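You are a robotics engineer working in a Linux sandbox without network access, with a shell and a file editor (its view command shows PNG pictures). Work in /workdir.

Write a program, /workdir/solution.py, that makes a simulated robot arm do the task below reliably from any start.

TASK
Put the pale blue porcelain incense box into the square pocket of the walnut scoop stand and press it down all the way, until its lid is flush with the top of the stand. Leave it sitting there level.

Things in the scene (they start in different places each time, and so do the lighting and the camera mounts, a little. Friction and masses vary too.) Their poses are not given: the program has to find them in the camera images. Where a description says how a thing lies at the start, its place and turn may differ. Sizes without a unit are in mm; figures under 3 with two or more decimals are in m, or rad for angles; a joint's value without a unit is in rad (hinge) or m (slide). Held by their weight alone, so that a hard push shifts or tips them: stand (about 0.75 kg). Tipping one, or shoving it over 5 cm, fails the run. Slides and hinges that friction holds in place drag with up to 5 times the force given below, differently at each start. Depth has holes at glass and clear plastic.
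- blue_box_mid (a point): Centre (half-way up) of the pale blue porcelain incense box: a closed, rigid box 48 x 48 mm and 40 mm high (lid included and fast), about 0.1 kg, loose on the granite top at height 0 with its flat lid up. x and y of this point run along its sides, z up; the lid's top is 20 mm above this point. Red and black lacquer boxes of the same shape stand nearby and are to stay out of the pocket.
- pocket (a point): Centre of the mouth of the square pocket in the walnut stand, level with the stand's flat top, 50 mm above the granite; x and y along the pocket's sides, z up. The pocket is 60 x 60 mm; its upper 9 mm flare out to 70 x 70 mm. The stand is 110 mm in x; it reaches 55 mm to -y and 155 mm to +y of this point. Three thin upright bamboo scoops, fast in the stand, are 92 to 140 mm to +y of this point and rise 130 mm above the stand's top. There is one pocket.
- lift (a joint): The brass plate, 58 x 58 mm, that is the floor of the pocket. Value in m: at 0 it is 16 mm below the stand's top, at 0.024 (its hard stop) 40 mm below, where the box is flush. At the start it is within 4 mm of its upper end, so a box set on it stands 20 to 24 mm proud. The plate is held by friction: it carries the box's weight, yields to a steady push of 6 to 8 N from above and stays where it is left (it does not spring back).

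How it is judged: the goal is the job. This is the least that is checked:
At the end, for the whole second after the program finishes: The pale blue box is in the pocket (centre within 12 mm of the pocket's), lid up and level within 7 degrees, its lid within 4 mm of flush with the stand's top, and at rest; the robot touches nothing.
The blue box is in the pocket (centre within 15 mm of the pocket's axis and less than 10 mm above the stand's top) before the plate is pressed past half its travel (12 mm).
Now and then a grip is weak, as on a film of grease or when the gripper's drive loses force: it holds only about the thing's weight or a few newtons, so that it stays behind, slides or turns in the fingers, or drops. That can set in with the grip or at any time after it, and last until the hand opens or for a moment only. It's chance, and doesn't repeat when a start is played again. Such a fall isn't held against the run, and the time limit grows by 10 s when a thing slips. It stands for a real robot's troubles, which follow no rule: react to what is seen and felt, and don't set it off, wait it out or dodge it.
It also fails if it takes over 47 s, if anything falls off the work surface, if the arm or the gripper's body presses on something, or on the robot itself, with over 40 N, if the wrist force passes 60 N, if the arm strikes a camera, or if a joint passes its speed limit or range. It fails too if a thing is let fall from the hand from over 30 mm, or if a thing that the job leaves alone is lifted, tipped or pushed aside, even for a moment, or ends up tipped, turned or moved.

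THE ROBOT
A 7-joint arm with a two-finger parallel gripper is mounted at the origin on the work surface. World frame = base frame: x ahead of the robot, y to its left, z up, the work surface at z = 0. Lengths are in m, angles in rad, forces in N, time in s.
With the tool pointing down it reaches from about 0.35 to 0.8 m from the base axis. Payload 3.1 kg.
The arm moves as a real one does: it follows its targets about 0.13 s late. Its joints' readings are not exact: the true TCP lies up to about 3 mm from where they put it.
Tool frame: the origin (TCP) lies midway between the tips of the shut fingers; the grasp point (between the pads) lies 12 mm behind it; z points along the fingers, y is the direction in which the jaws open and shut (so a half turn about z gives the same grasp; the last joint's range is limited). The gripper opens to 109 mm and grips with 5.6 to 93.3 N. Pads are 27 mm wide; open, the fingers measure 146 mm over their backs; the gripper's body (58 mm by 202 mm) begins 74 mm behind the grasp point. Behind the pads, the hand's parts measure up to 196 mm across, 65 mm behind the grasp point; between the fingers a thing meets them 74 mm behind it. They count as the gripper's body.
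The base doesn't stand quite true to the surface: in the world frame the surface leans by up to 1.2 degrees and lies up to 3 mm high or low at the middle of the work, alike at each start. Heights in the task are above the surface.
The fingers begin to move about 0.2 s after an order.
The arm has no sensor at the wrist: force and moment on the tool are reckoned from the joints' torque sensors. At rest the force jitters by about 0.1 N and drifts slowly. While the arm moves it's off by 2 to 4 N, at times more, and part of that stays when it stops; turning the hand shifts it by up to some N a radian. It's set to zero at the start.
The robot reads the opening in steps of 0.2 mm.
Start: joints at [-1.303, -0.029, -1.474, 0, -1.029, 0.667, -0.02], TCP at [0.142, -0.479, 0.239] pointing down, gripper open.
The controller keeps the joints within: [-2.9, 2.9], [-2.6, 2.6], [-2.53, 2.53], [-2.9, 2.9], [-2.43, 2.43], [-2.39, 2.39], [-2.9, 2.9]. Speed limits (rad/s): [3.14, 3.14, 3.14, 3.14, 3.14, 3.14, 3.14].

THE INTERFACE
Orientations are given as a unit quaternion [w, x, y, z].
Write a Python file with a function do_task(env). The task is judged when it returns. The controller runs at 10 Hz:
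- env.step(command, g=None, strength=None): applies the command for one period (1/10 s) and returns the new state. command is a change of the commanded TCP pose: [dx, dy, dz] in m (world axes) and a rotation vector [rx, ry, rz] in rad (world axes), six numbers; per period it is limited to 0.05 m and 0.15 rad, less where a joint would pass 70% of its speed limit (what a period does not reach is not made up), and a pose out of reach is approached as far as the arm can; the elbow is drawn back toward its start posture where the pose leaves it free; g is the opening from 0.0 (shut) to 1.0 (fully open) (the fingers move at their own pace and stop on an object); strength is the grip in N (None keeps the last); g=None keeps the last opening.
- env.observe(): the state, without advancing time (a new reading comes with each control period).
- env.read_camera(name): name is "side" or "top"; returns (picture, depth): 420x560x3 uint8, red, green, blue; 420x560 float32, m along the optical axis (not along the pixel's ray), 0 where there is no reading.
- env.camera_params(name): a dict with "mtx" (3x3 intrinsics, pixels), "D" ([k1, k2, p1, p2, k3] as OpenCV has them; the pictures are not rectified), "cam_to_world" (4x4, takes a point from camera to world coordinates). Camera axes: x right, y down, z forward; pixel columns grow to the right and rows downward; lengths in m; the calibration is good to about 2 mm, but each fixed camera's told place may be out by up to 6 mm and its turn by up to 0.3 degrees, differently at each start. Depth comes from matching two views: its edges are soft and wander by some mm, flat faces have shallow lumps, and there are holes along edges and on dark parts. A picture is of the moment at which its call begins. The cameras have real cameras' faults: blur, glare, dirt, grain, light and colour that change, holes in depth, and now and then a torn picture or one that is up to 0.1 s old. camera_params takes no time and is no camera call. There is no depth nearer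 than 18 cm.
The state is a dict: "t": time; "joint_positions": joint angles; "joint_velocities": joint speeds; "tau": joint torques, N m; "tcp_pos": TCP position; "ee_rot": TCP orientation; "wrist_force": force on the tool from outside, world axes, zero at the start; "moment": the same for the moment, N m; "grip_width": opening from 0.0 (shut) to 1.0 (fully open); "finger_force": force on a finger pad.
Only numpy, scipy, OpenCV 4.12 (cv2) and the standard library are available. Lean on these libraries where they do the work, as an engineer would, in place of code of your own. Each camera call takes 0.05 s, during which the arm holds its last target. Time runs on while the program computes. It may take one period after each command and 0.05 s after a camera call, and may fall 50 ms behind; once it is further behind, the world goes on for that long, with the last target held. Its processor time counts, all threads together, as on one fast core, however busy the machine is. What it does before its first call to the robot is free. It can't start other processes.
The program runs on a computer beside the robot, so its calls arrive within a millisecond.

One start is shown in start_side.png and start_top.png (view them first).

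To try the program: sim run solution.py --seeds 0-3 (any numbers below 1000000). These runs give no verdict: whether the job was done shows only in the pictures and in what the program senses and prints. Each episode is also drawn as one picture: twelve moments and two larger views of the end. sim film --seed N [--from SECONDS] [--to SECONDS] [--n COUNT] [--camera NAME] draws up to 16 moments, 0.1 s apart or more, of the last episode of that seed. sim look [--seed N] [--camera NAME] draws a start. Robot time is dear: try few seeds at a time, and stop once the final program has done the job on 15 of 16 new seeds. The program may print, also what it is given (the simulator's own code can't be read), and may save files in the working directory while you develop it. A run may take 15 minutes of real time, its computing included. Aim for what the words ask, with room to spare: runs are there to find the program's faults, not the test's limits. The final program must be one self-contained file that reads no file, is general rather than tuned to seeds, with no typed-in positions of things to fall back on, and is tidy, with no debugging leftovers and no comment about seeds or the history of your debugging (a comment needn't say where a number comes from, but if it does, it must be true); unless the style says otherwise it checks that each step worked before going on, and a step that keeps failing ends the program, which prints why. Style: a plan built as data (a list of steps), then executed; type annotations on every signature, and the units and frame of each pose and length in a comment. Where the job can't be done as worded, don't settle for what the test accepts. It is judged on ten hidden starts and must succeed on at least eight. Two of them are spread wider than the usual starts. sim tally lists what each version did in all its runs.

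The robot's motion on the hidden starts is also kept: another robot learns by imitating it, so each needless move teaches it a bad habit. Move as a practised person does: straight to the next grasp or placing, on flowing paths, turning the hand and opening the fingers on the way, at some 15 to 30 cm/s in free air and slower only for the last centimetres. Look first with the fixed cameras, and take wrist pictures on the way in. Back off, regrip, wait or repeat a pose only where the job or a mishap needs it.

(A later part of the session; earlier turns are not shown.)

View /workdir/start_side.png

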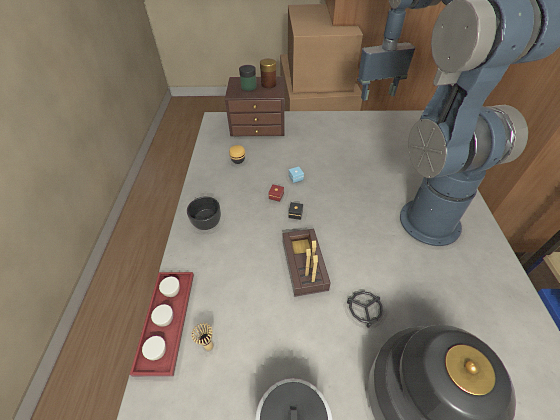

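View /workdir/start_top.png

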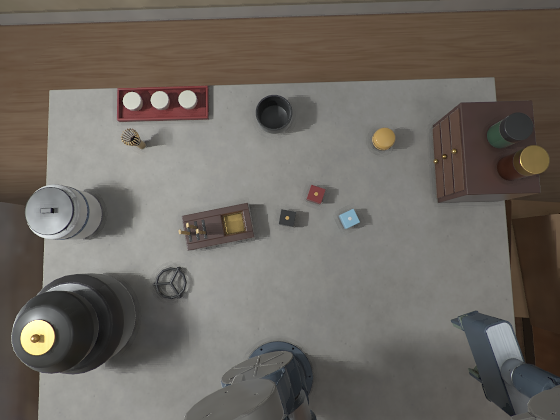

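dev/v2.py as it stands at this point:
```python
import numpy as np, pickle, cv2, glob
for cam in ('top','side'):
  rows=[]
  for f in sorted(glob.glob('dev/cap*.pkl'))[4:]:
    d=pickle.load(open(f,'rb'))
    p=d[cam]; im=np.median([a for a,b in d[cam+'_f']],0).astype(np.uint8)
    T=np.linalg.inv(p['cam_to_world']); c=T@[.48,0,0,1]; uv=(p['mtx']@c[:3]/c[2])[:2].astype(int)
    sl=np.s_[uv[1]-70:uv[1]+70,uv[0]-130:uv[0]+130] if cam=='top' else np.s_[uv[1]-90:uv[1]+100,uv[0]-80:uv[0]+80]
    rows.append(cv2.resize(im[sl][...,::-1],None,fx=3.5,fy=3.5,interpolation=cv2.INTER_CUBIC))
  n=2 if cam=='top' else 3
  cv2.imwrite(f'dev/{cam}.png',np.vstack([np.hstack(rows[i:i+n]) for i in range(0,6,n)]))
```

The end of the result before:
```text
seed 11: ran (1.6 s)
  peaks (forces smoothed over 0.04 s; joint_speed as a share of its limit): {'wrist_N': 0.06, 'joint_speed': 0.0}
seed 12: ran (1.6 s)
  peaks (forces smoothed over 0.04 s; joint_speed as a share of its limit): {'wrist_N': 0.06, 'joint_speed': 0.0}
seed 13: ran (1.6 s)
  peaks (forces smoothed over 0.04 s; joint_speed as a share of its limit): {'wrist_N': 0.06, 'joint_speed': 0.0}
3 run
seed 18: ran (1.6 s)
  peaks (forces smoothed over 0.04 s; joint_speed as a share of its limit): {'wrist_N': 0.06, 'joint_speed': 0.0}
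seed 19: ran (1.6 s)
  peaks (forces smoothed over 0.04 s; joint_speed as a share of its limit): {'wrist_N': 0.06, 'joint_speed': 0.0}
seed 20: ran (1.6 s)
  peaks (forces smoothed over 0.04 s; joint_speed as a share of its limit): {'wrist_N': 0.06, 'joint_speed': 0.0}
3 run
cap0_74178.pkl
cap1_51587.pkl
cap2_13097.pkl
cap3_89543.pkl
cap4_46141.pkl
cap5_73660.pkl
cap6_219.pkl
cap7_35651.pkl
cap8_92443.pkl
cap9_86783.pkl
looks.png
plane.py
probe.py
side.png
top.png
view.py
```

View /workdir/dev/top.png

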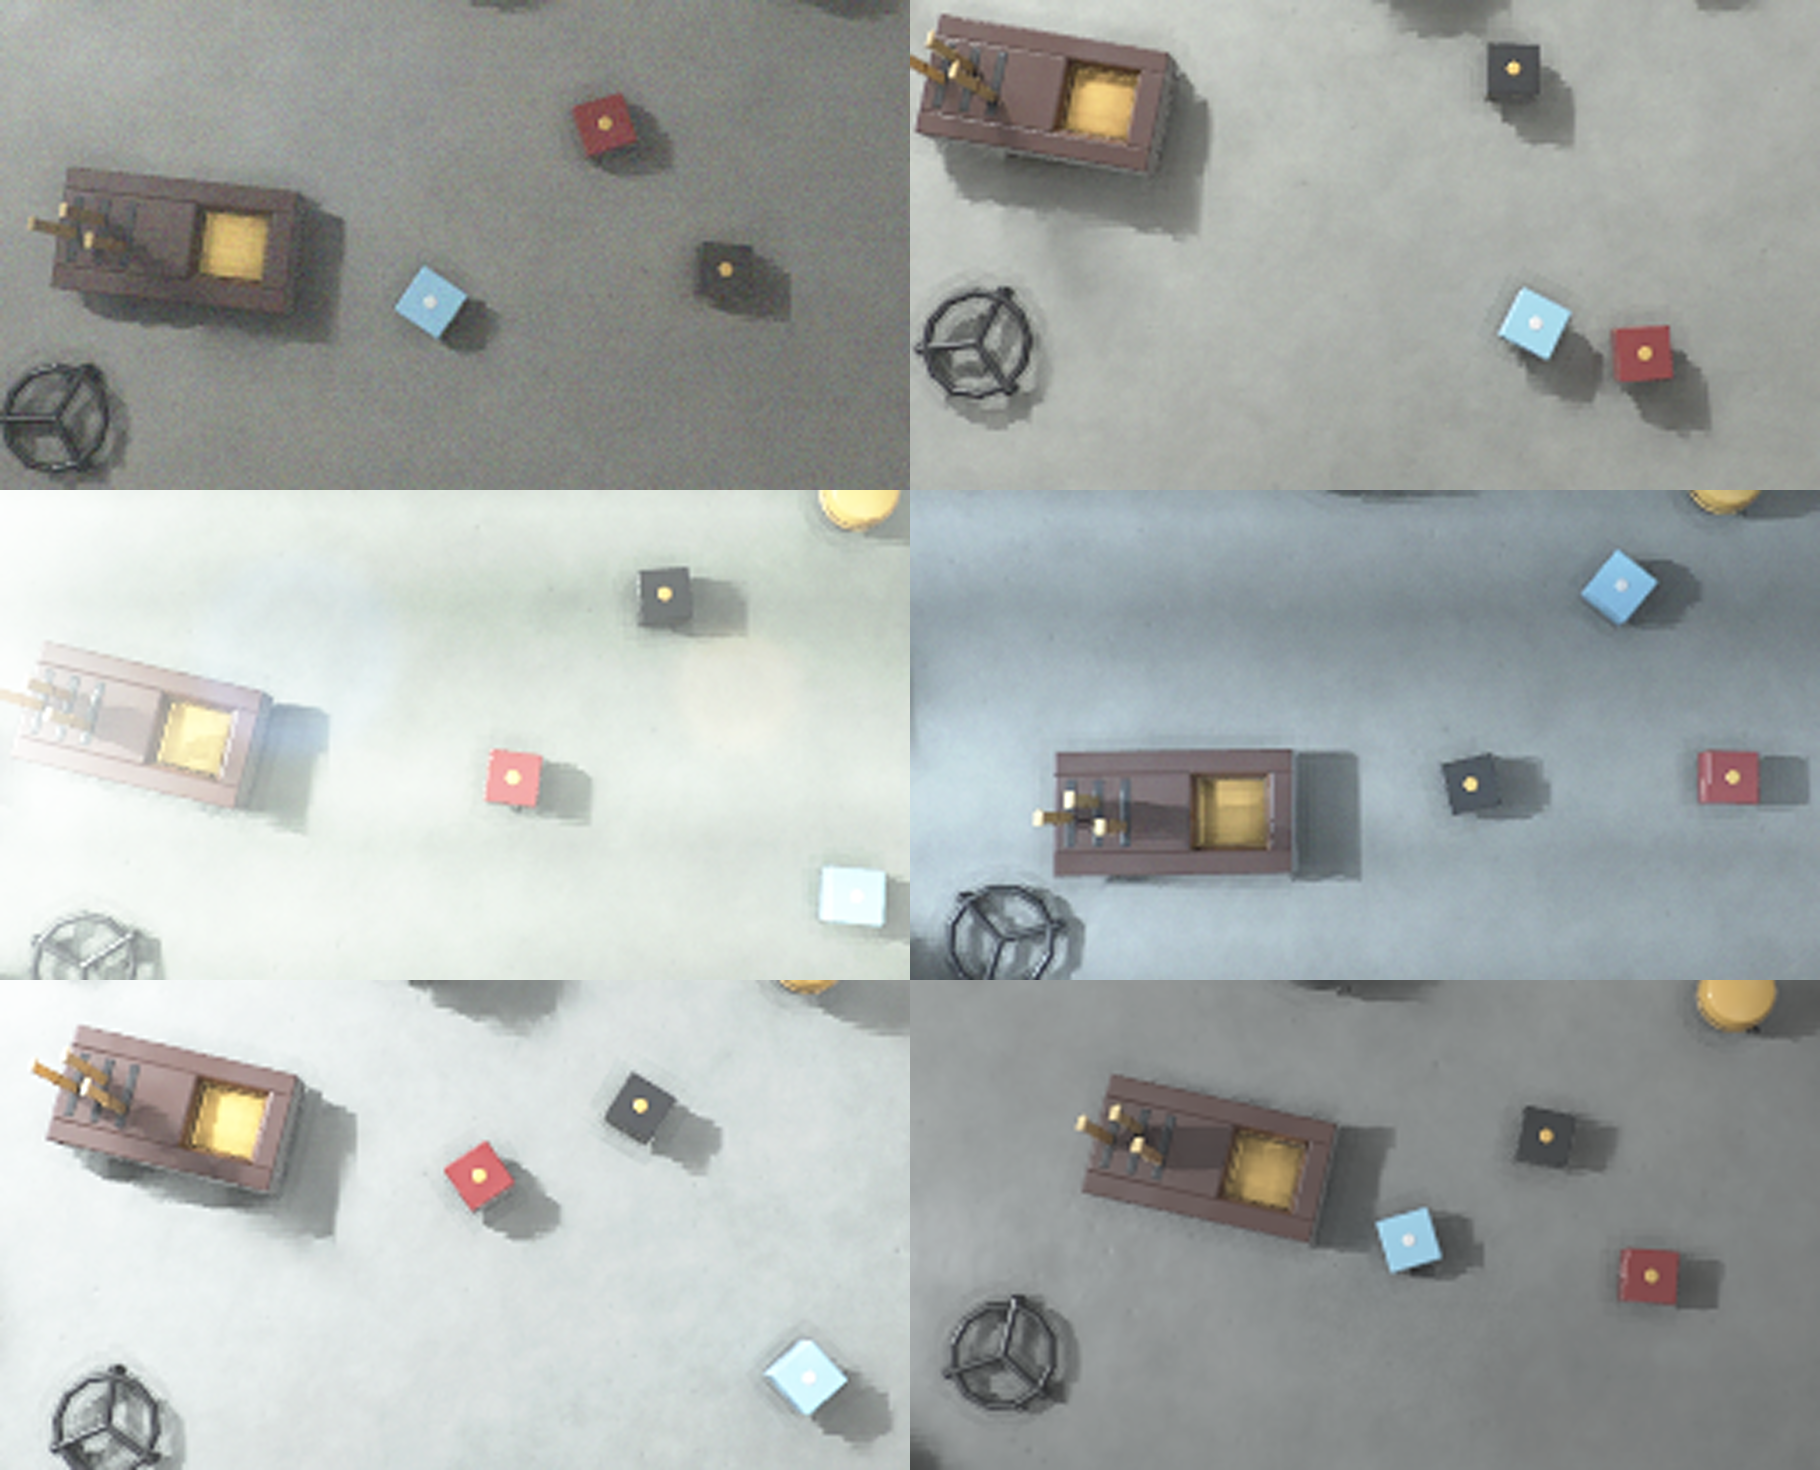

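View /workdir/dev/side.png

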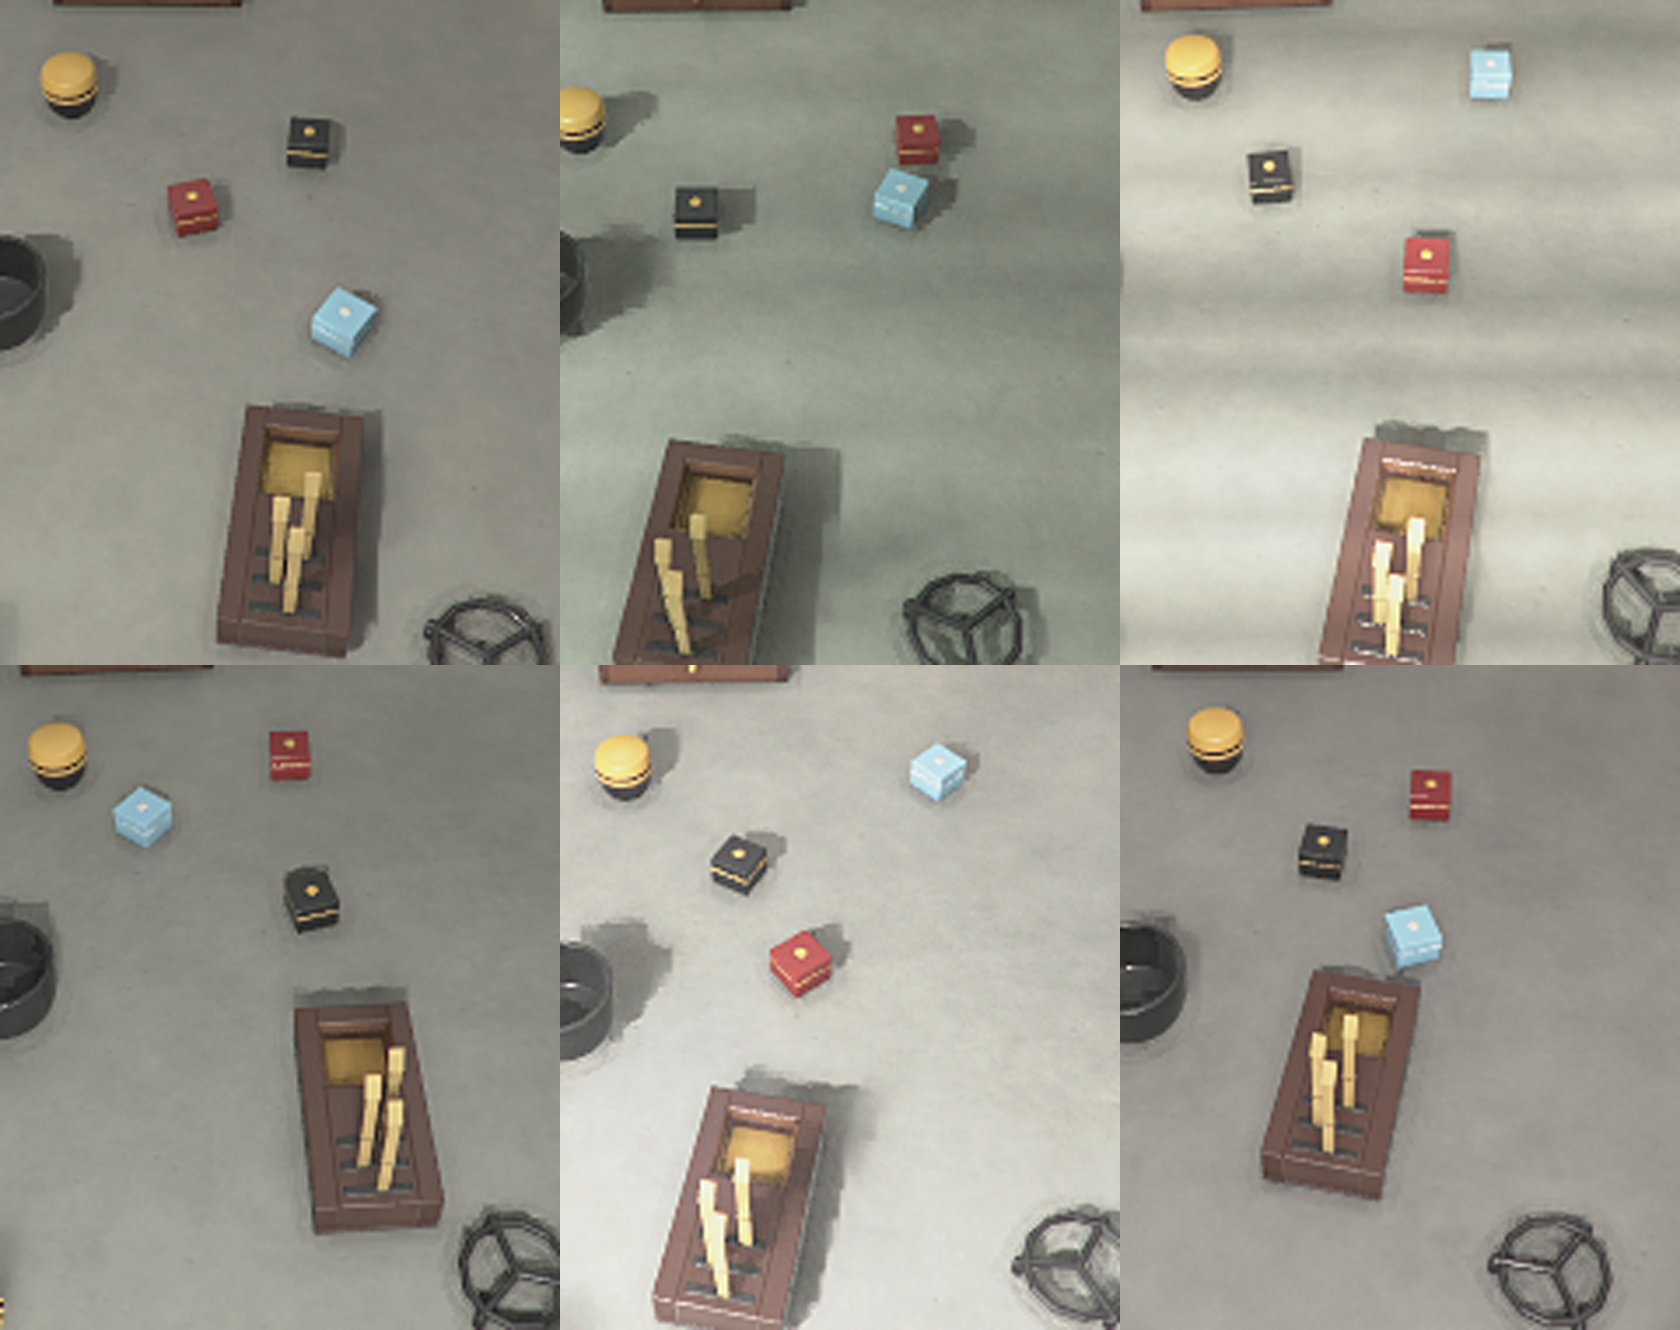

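```bash
cd /workdir; cat > dev/perc.py <<'E'
"""Put the pale blue incense box into the scoop stand's pocket and press it flush.

Units and frames: lengths in m, angles in rad, forces in N, times in s. Positions are in the
world frame (robot base: x ahead, y left, z up) unless a comment says otherwise. A "height" is
measured from the work surface; a "yaw" is a turn about world z from world x.
"""
from __future__ import annotations

from dataclasses import dataclass, field
from itertools import product
from typing import Any, Callable

import cv2
import numpy as np
from scipy.interpolate import BSpline
from scipy.ndimage import map_coordinates
from scipy.optimize import minimize
from scipy.spatial.transform import Rotation

cv2.setNumThreads(1)
Array = np.ndarray

# Shapes (m, in each thing's own frame).
BOX_SIDE = 0.048
BOX_HEIGHT = 0.040
STAND_HEIGHT = 0.050
STAND_WIDTH = 0.110
STAND_NEAR, STAND_FAR = -0.055, 0.155  # ends of the stand along y, from the pocket's centre
REACH = (0.28, 0.88)  # m from the base axis: the ring that is searched
CELL = 0.003  # m, side of a cell of the plan-view grid
GRID_ORIGIN = np.array([0.0, -0.75])  # m, world x and y of cell (0, 0)
GRID_SHAPE = (300, 500)  # cells along world x and y


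class StepFailed(Exception):
    """A step's check did not pass; the message says why."""


def wrap(angle: float, period: float) -> float:
    """The angle (rad) brought within half a period (rad) of zero."""
    return (angle + period / 2) % period - period / 2


def turn(yaw: float) -> Array:
    """2x2 rotation from a frame at this yaw (rad) to the world."""
    return np.array([[np.cos(yaw), -np.sin(yaw)], [np.sin(yaw), np.cos(yaw)]])


@dataclass(frozen=True)
class Pose:
    """An upright thing, or the downward-pointing hand."""

    pos: Array  # m, world: centre of the lid, centre of the pocket's mouth, or the TCP
    yaw: float  # rad, world: the thing's x axis, or the line along which the jaws move


@dataclass(frozen=True)
class Block:
    """A cuboid whose outline is fitted to pictures."""

    x_span: tuple[float, float]  # m, own frame
    y_span: tuple[float, float]  # m, own frame
    height: float  # m, from its top face down
    tint: tuple[float, float, float]  # weights of L, a and b under which it outshines the granite

    def corners(self, pose: Pose) -> Array:
        """The four top corners, then the four bottom ones (m, world)."""
        top = np.array(list(product(self.x_span, self.y_span))) @ turn(pose.yaw).T
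        return pose.pos + np.c_[np.vstack([top, top]), np.repeat([0.0, -self.height], 4)]


BOX = Block((-BOX_SIDE / 2, BOX_SIDE / 2), (-BOX_SIDE / 2, BOX_SIDE / 2), BOX_HEIGHT, (0.2, -0.7, -1.0))
STAND = Block((-STAND_WIDTH / 2, STAND_WIDTH / 2), (STAND_NEAR, STAND_FAR), STAND_HEIGHT, (-0.1, 1.0, 0.0))


class Camera:
    """A fixed camera with its latest picture and point cloud."""

    def __init__(self, env: Any, name: str) -> None:
        params = env.camera_params(name)
        self.env, self.name = env, name
        self.mtx, self.distortion = np.array(params["mtx"]), np.array(params["D"])
        self.rot = np.array(params["cam_to_world"])[:3, :3]  # camera axes to world axes
        self.origin = np.array(params["cam_to_world"])[:3, 3]  # m, world
        self.rays: Array | None = None  # per pixel, world axes, per m of depth
        self.plane: Array | None = None  # work surface: world z (m) = plane . (x, y, 1)

    def capture(self, count: int = 3) -> None:
        """Take several pictures; their median is free of torn ones and has less grain."""
        shots = [self.env.read_camera(self.name) for _ in range(count)]
        picture, depth = (np.maximum(np.minimum(a, b), np.minimum(np.maximum(a, b), c)) for a, b, c in zip(*shots))
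        depth = cv2.medianBlur(depth, 3)
        if self.rays is None:
            pixels = np.dstack(np.indices(depth.shape, np.float32)[::-1]).reshape(-1, 1, 2)
            flat = cv2.undistortPoints(pixels, self.mtx, self.distortion)
            self.rays = (cv2.convertPointsToHomogeneous(flat)[:, 0] @ self.rot.T).astype(np.float32).reshape(*depth.shape, 3)
        self.points = self.rays * depth[..., None] + self.origin.astype(np.float32)  # m, world
        radius = np.hypot(self.points[..., 0], self.points[..., 1])
        self.valid = (depth > 0) & (radius > REACH[0]) & (radius < REACH[1]) & (self.points[..., 0] > 0)
        if self.plane is None:
            self.plane = fit_surface(self.points[self.valid][::7])
        self.heights = self.points[..., 2] - self.surface(self.points)  # m
        self.lab = cv2.cvtColor(picture.astype(np.float32) / 255, cv2.COLOR_RGB2Lab)
        self.lab -= np.median(self.lab[self.valid & (np.abs(self.heights) < 0.006)][::7], axis=0)

    def surface(self, points: Array) -> Array:
        """World z (m) of the work surface under the points (m, world)."""
        return points[..., 0] * self.plane[0] + points[..., 1] * self.plane[1] + self.plane[2]

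    def shift(self, offset: Array) -> None:
        """Correct the camera's place, and all it has seen, by the offset (m, world)."""
        self.origin = self.origin + offset
        self.points += offset
        self.plane[2] += offset[2] - self.plane[:2] @ offset[:2]

    def project(self, points: Array) -> Array:
        """Pixel (column, row) of each point (m, world)."""
        local = (points - self.origin) @ self.rot
        return cv2.projectPoints(local, np.zeros(3), np.zeros(3), self.mtx, self.distortion)[0][:, 0]


def fit_surface(points: Array) -> Array:
    """Plane z = a x + b y + c through those of the points (m, world) that lie on the work surface."""
    plane = np.zeros(3)
    design = np.c_[points[:, :2], np.ones(len(points))]
    for band in (0.03, 0.012, 0.006, 0.006):  # m
        near = np.abs(points[:, 2] - design @ plane) < band
        plane = np.linalg.lstsq(design[near], points[near, 2], rcond=None)[0]
    return plane


def fit_outline(camera: Camera, block: Block, guess: Pose, yaws: Array) -> tuple[Pose, float]:
    """Slide and turn the block onto its colour edges, trying the yaws (rad) first.

    Returns the pose and the mean contrast across its outline (Lab units).
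    """
    image = cv2.GaussianBlur(camera.lab @ np.float32(block.tint), (0, 0), 0.7)
    along = np.linspace(0.08, 0.92, 16)[:, None, None]

    def pose_of(p: Array) -> Pose:  # p: shift in x and y (m) and yaw (rad)
        return Pose(guess.pos + [p[0], p[1], 0.0], p[2])

    def contrast(pixels: Array) -> float:
        hull = pixels[cv2.convexHull(pixels.astype(np.float32), returnPoints=False)[:, 0]]
        edges = np.roll(hull, -1, axis=0) - hull
        lengths = np.linalg.norm(edges, axis=1)
        inward = edges[:, ::-1] * [-0.8, 0.8] / lengths[:, None]
        spots = hull + along * edges
        inside, outside = map_coordinates(image, np.moveaxis([spots + inward, spots - inward], -1, 0)[::-1], order=1)
        return float((inside - outside).mean(axis=0) @ lengths / lengths.sum())

    def cost(p: Array) -> float:
        pixels = camera.project(block.corners(pose_of(p)))
        return -(contrast(pixels) + contrast(pixels[:4])) / 2

    start = min((np.array([0.0, 0.0, yaw]) for yaw in yaws), key=cost)
    simplex = start + np.vstack([np.zeros(3), np.diag([0.003, 0.003, 0.05])])
    best = minimize(cost, start, method="Nelder-Mead",
                    options={"initial_simplex": simplex, "xatol": 1e-3, "fatol": 0.005, "maxfev": 120})
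    return pose_of(best.x), -best.fun


def rough_stand(camera: Camera) -> Pose:
    """The pocket, from the one raised patch in the depth picture that has the stand's size."""
    raised = (camera.valid & (camera.heights > STAND_HEIGHT / 2)).astype(np.uint8)
    count, labels, stats, _ = cv2.connectedComponentsWithStats(raised)
    found = []
    for label in np.flatnonzero(stats[1:, cv2.CC_STAT_AREA] > 500) + 1:
        patch = labels == label
        xy, heights = camera.points[patch][:, :2], camera.heights[patch]
        deck = np.abs(heights - STAND_HEIGHT) < 0.012
        if deck.mean() < 0.4:
            continue
        centre, size, degrees = cv2.minAreaRect(xy[deck])
        misfit = np.abs(np.sort(size) - [STAND_WIDTH, STAND_FAR - STAND_NEAR]).sum()
        yaw = np.radians(degrees) + (np.pi / 2 if size[0] > size[1] else 0.0)
        local = (xy - centre) @ turn(yaw)
        middle = np.abs(local[:, 0]) < 0.025
        if heights[middle & (local[:, 1] < 0)].mean() > heights[middle & (local[:, 1] > 0)].mean():
            yaw += np.pi  # the scoops stand at the +y end, the pocket is sunk into the other
        pocket = centre - turn(yaw) @ [0.0, (STAND_NEAR + STAND_FAR) / 2]
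        found.append((misfit, Pose(np.r_[pocket, camera.surface(pocket) + STAND_HEIGHT], wrap(yaw, 2 * np.pi))))
    misfit, pose = min(found, key=lambda item: item[0], default=(np.inf, None))
    if misfit > 0.05:
        raise StepFailed("nothing of the stand's size is in view")
    return pose


def blue_points(camera: Camera) -> tuple[Array, Array]:
    """Raised, pale points (m, world) that are bluer than the granite, and by how much (Lab units)."""
    blueness = -camera.lab[..., 2] - 0.7 * camera.lab[..., 1]
    chosen = camera.valid & (camera.heights > 0.015) & (camera.heights < 0.105) & (blueness > 3) & (camera.lab[..., 0] > -12)
    return camera.points[chosen], blueness[chosen]


def rough_box(cameras: list[Camera]) -> Array:
    """Centre of the box's top (m, world): where pale blue points lie thickest in plan view."""
    points, blueness = (np.concatenate(parts) for parts in zip(*map(blue_points, cameras)))
    edges = [GRID_ORIGIN[i] + CELL * np.arange(GRID_SHAPE[i] + 1) for i in range(2)]
    grid = np.histogram2d(points[:, 0], points[:, 1], edges, weights=blueness)[0]
    _, peak, _, (j, i) = cv2.minMaxLoc(cv2.boxFilter(grid, -1, (17, 17), normalize=False))
    print('peak',peak, np.sort(cv2.boxFilter(grid, -1, (17, 17), normalize=False)[np.hypot(*(np.indices(GRID_SHAPE)-np.array([i,j])[:,None,None]))>25])[-1])
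    near = points[np.linalg.norm(points[:, :2] - GRID_ORIGIN - CELL * np.array([i, j]), axis=1) < 0.045]
    top = np.percentile(near[:, 2], 70)
    return np.r_[near[near[:, 2] > top - 0.008, :2].mean(axis=0), top]
E
cat > dev/tperc.py <<'E'
import pickle,glob,time,sys
exec(open('dev/perc.py').read())
class E:
    def __init__(s,d): s.d=d; s.i=0
    def camera_params(s,n): return s.d[n]
    def read_camera(s,n): s.i+=1; return s.d[n+'_f'][s.i%3]
tiles=[]
for f in sorted(glob.glob('dev/cap*.pkl')):
    e=E(pickle.load(open(f,'rb'))); t=time.process_time()
    cams=[Camera(e,n) for n in ('top','side')]
    for c in cams: c.capture()
    t1=time.process_time()
    rs=rough_stand(cams[0]); rb=rough_box(cams); row=[]; out=[]
    for c in cams:
        g=Pose(np.r_[rs.pos[:2],c.surface(rs.pos)+.05],rs.yaw)
        if c.name=='side':
            g=rough_stand(c) if 0 else g
        s,q=fit_outline(c,STAND,g,rs.yaw+np.radians([-3,0,3]))
        b,q2=fit_outline(c,BOX,Pose(np.r_[rb[:2],c.surface(rb)+.04],0),np.radians(np.arange(0,90,10)))
        out.append((s,b))
        print(f[4:9],c.name,'stand',(s.pos*1e3).round(1),round(np.degrees(s.yaw),1),round(q,1),'d',((s.pos-rs.pos)*1e3).round(1),'box',(b.pos*1e3).round(1),round(np.degrees(b.yaw)%90,1),round(q2,1),((b.pos-rb)*1e3).round(1))
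        im=e.d[c.name+'_f'][0][0][...,::-1]
        for blk,p,r,k in((STAND,s,45,4),(BOX,b,18,10)):
            px=c.project(blk.corners(p)); o=px.mean(0).astype(int)-r
            T=cv2.resize(im[o[1]:o[1]+2*r,o[0]:o[0]+2*r],None,fx=k,fy=k,interpolation=cv2.INTER_CUBIC)
            P=((px-o+.5)*k-.5).round().astype(np.int32)
            cv2.polylines(T,[cv2.convexHull(P)],True,(0,255,255)); cv2.polylines(T,[cv2.convexHull(P[:4])],True,(0,255,0)); row.append(T)
    print('   diff',((out[0][0].pos-out[1][0].pos)*1e3).round(1),((out[0][1].pos-out[1][1].pos)*1e3).round(1),'t',round(t1-t,2),round(time.process_time()-t1,2))
    tiles.append(np.hstack(row))
cv2.imwrite('dev/a.png',np.vstack(tiles[:5]));cv2.imwrite('dev/b.png',np.vstack(tiles[5:10]))
E
python dev/tperc.py
```

View /workdir/dev/b.png

```text
peak 6551.001474142075 81.15156245231628
cap0_ top stand [512.4 175.2  50.2] -11.5 4.2 d [-3.  -3.7  0. ] box [ 686.8 -121.1   43.1] 2.1 13.7 [-4.7 -4.6  4.2]
cap0_ side stand [514.1 179.4  47.7] -11.5 5.5 d [-1.2  0.5 -2.6] box [ 689.9 -114.2   40.4] 2.9 15.1 [-1.7  2.4  1.5]
   diff [-1.7 -4.2  2.6] [-3.  -6.9  2.7] t 0.5 0.21
peak 6768.39995765686 36.87812566757202
cap1_ top stand [513.8 113.5  47.8] -13.7 2.8 d [ 0.5 -0.3  0. ] box [ 624.5 -175.1   39.8] 46.0 15.5 [ 3.3 -1.9  1.7]
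cap1_ side stand [508.6 125.6  49.9] -13.5 4.8 d [-4.6 11.8  2.1] box [ 617.2 -168.9   41.1] 45.9 13.4 [-4.   4.2  3. ]
   diff [  5.2 -12.1  -2.1] [ 7.3 -6.2 -1.3] t 0.24 0.21
peak 6732.820305347443 33.16562485694885
cap2_ top stand [565.6 100.9  52. ] 2.1 5.9 d [-0.3 -3.4  0. ] box [ 515.6 -229.2   46. ] 50.0 15.7 [ 2.3 -2.7  1.5]
cap2_ side stand [565.9 104.8  50.7] 2.3 8.2 d [-0.1  0.6 -1.3] box [ 515.  -224.1   45.3] 50.6 12.3 [1.7 2.4 0.7]
   diff [-0.3 -3.9  1.3] [ 0.6 -5.1  0.7] t 0.21 0.19
peak 6337.967209339142 29.0078125
cap3_ top stand [608.9 198.3  41.1] 12.7 4.3 d [-1.6 -5.4  0. ] box [530.3 -32.5  32.1] 89.2 14.4 [0.2 5.1 2.1]
cap3_ side stand [607.3 206.3  42.2] 12.6 4.4 d [-3.2  2.6  1.1] box [532.9 -44.5  34.9] 0.5 13.8 [ 2.8 -6.9  4.9]
   diff [ 1.6 -8.  -1.1] [-2.6 12.  -2.7] t 0.2 0.21
peak 7659.74999499321 204.43437504768372
cap4_ top stand [479.8 203.9  52.6] -6.9 3.0 d [ 0.2 -8.   0. ] box [428.7  25.9  43.9] 55.3 17.4 [5.  0.5 2.8]
cap4_ side stand [475.1 222.6  48.2] -6.7 4.3 d [-4.5 10.7 -4.4] box [420.6  22.6  40. ] 56.2 14.0 [-3.1 -2.8 -1.2]
   diff [  4.7 -18.7   4.4] [8.1 3.3 4. ] t 0.19 0.22
peak 7020.562488794327 165.7937479019165
cap5_ top stand [606.1 242.9  48. ] -9.1 5.4 d [-0.5 -2.3  0. ] box [ 409.7 -150.8   39.7] 62.8 17.1 [-0.9 -1.5 -0.6]
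cap5_ side stand [605.9 243.7  47.4] -8.7 6.6 d [-0.7 -1.4 -0.6] box [ 412.1 -154.1   41.3] 63.4 12.3 [ 1.5 -4.7  1. ]
   diff [ 0.2 -0.9  0.6] [-2.4  3.3 -1.6] t 0.19 0.18
peak 2901.357815027237 75.35312581062317
cap6_ top stand [481.  252.5  38. ] -13.5 2.6 d [-0.5 -5.5  0. ] box [ 331.4 -359.9   34.5] 87.0 5.4 [-6.4 -3.8 -1.2]
cap6_ side stand [489.7 241.   50.4] -13.3 9.1 d [  8.2 -16.9  12.4] box [ 344.6 -355.8   44.7] 85.5 14.3 [6.9 0.3 9. ]
   diff [ -8.7  11.4 -12.4] [-13.3  -4.  -10.2] t 0.19 0.22
peak 6252.853128194809 75.1218752861023
cap7_ top stand [412.8 119.5  53.6] 0.7 5.8 d [ -3.1 -15.1   0. ] box [ 619.4 -233.3   47.7] 50.4 15.8 [ 0.4 -1.9  5.9]
cap7_ side stand [418.  142.9  44.4] 0.5 4.9 d [ 2.1  8.3 -9.2] box [ 626.2 -234.8   38.9] 50.0 13.0 [ 7.2 -3.4 -2.9]
   diff [ -5.2 -23.3   9.2] [-6.8  1.5  8.8] t 0.21 0.19
peak 3952.870276451111 49.70625066757202
cap8_ top stand [570.2 214.6  44.2] -11.7 5.9 d [ -4.1 -17.2   0. ] box [ 349.9 -318.    37.1] 42.5 9.2 [-1.1 -1.4  3.9]
cap8_ side stand [572.3 235.4  42.2] -12.0 5.4 d [-1.9  3.6 -2. ] box [ 348.8 -316.7   34.8] 42.6 11.2 [-2.2 -0.1  1.6]
   diff [ -2.1 -20.8   2. ] [ 1.1 -1.3  2.3] t 0.21 0.21
peak 7748.960931777954 40.72187519073486
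cap9_ top stand [529.3  92.9  42.5] -12.3 4.7 d [-0.6 -5.3  0. ] box [467.  -38.7  33.5] 16.5 18.8 [-1.2  2.6 -1.3]
cap9_ side stand [531.8  85.6  47.2] -12.3 6.4 d [  1.9 -12.6   4.7] box [469.5 -45.7  38.3] 15.5 13.6 [ 1.3 -4.4  3.5]
   diff [-2.5  7.3 -4.7] [-2.5  7.  -4.8] t 0.21 0.22
```

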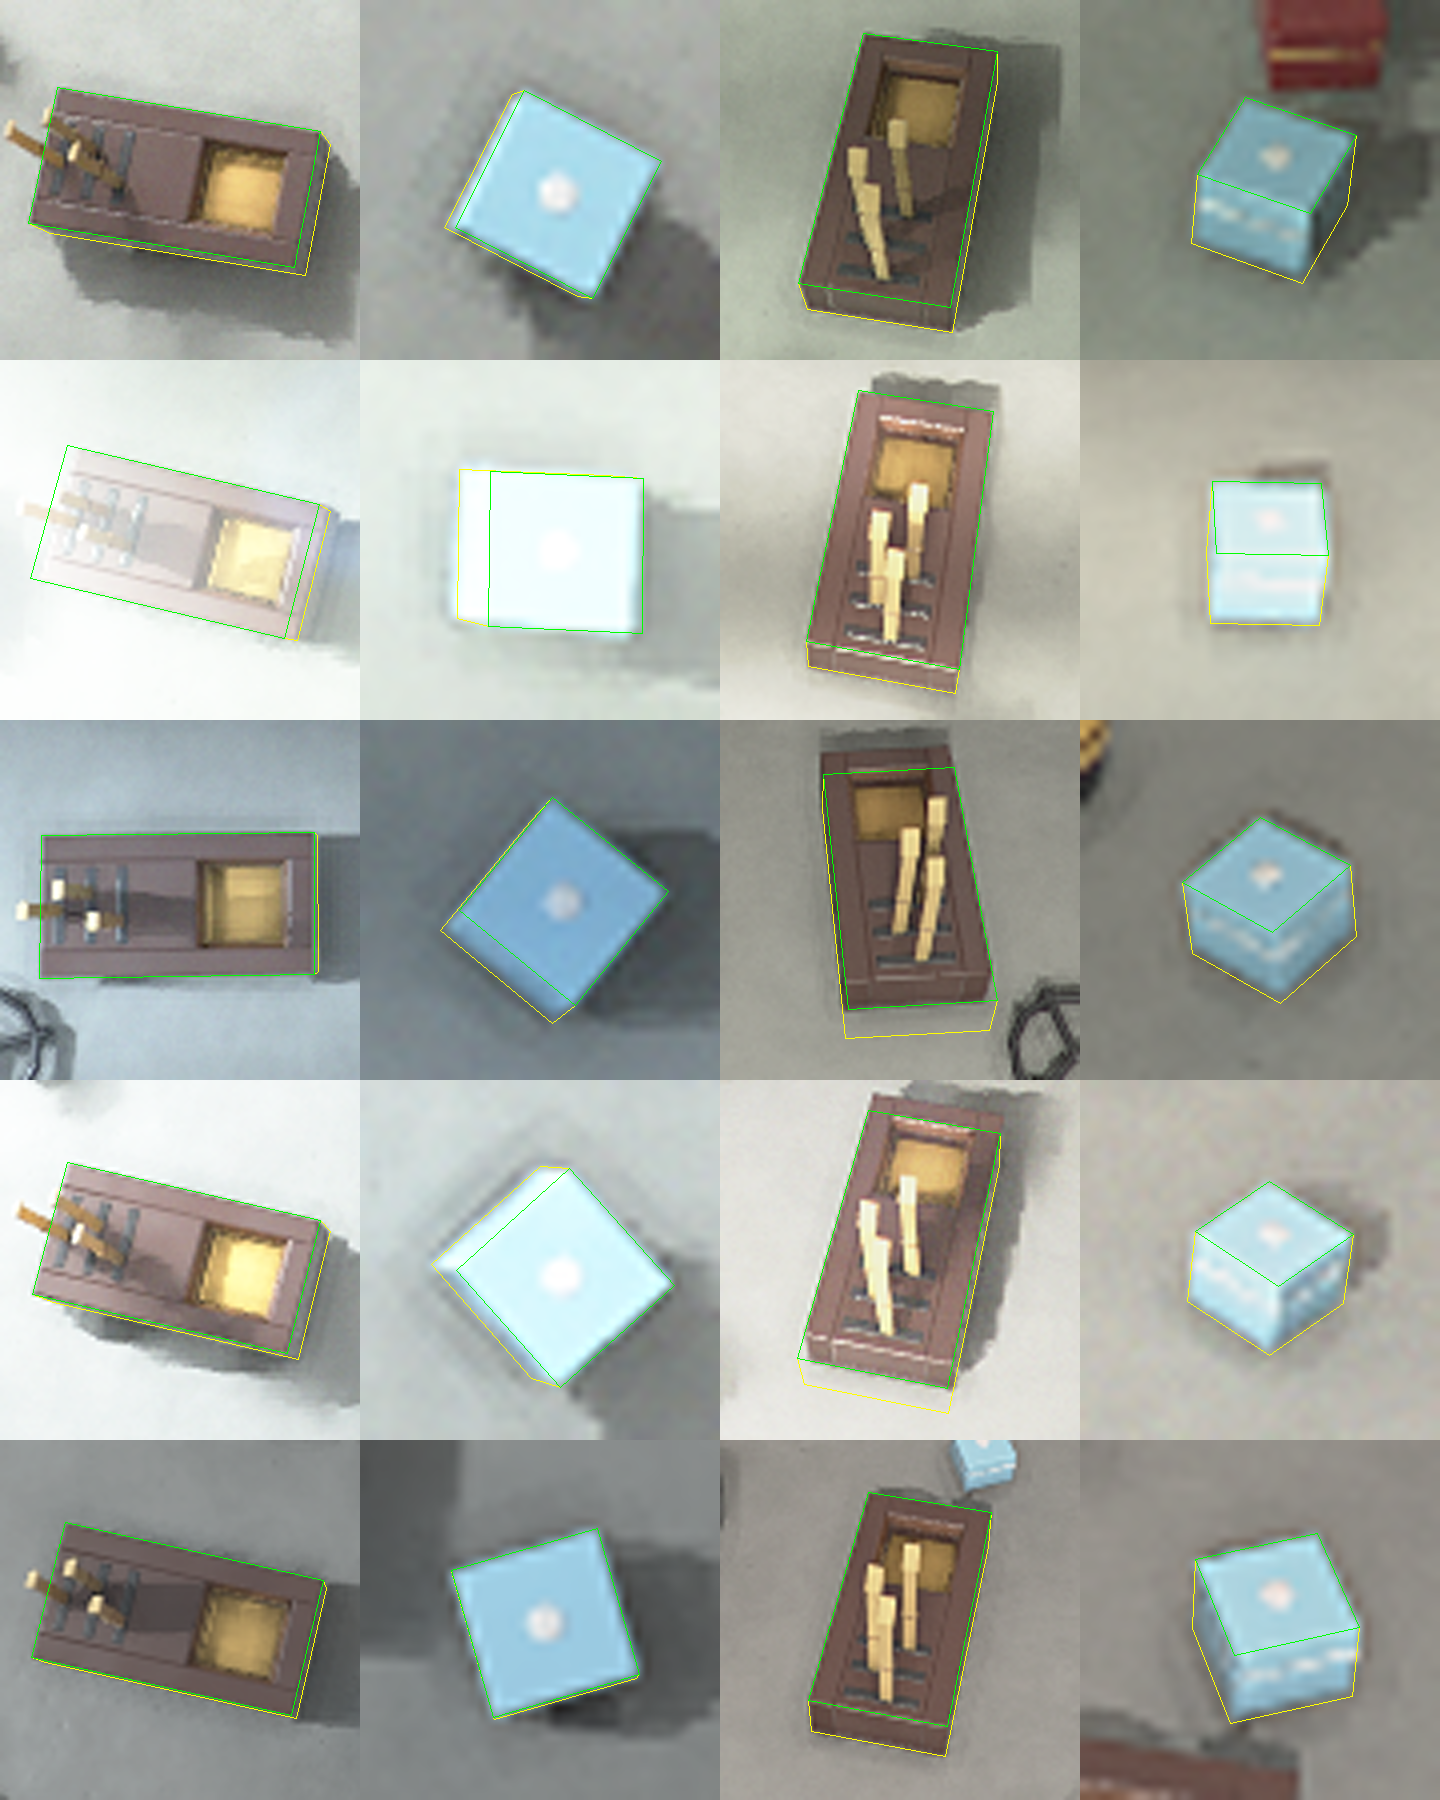

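```bash
cd /workdir; cat > dev/tbase.py <<'E'
import pickle,glob,time,sys
exec(open('dev/perc.py').read())
exec('class E'+open('dev/tperc.py').read().split('class E')[1].split('tiles')[0])
tiles=[]
for f in sorted(glob.glob('dev/cap*.pkl'))[1:9:2]:
    e=E(pickle.load(open(f,'rb'))); row=[]
    for n in ('top','side'):
        c=Camera(e,n); c.capture()
        im=e.d[n+'_f'][0][0][...,::-1]; r=48;k=5
        o=c.project(np.zeros((1,3)))[0].astype(int)-r
        a=np.linspace(0,2*np.pi,40)
        hh=cv2.applyColorMap(np.clip((c.heights+.01)/.06*255,0,255).astype(np.uint8),cv2.COLORMAP_TURBO)
        for I in (im,hh):
            T=cv2.resize(I[o[1]:o[1]+2*r,o[0]:o[0]+2*r],None,fx=k,fy=k,interpolation=cv2.INTER_CUBIC)
            for p in c.project(np.c_[.1*np.cos(a),.1*np.sin(a),0*a]): cv2.circle(T,tuple(((p-o+.5)*k).astype(int)),1,(0,255,255),-1)
            row.append(T)
    tiles.append(np.hstack(row))
cv2.imwrite('dev/a.png',np.vstack(tiles))
E
python dev/tbase.py
```

View /workdir/dev/a.png

```text
Traceback (most recent call last):
  File "/workdir/dev/tbase.py", line 17, in <module>
    tiles.append(np.hstack(row))
                 ~~~~~~~~~^^^^^
ValueError: all the input array dimensions except for the concatenation axis must match exactly, but along dimension 0, the array at index 0 has size 395 and the array at index 2 has size 480
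```

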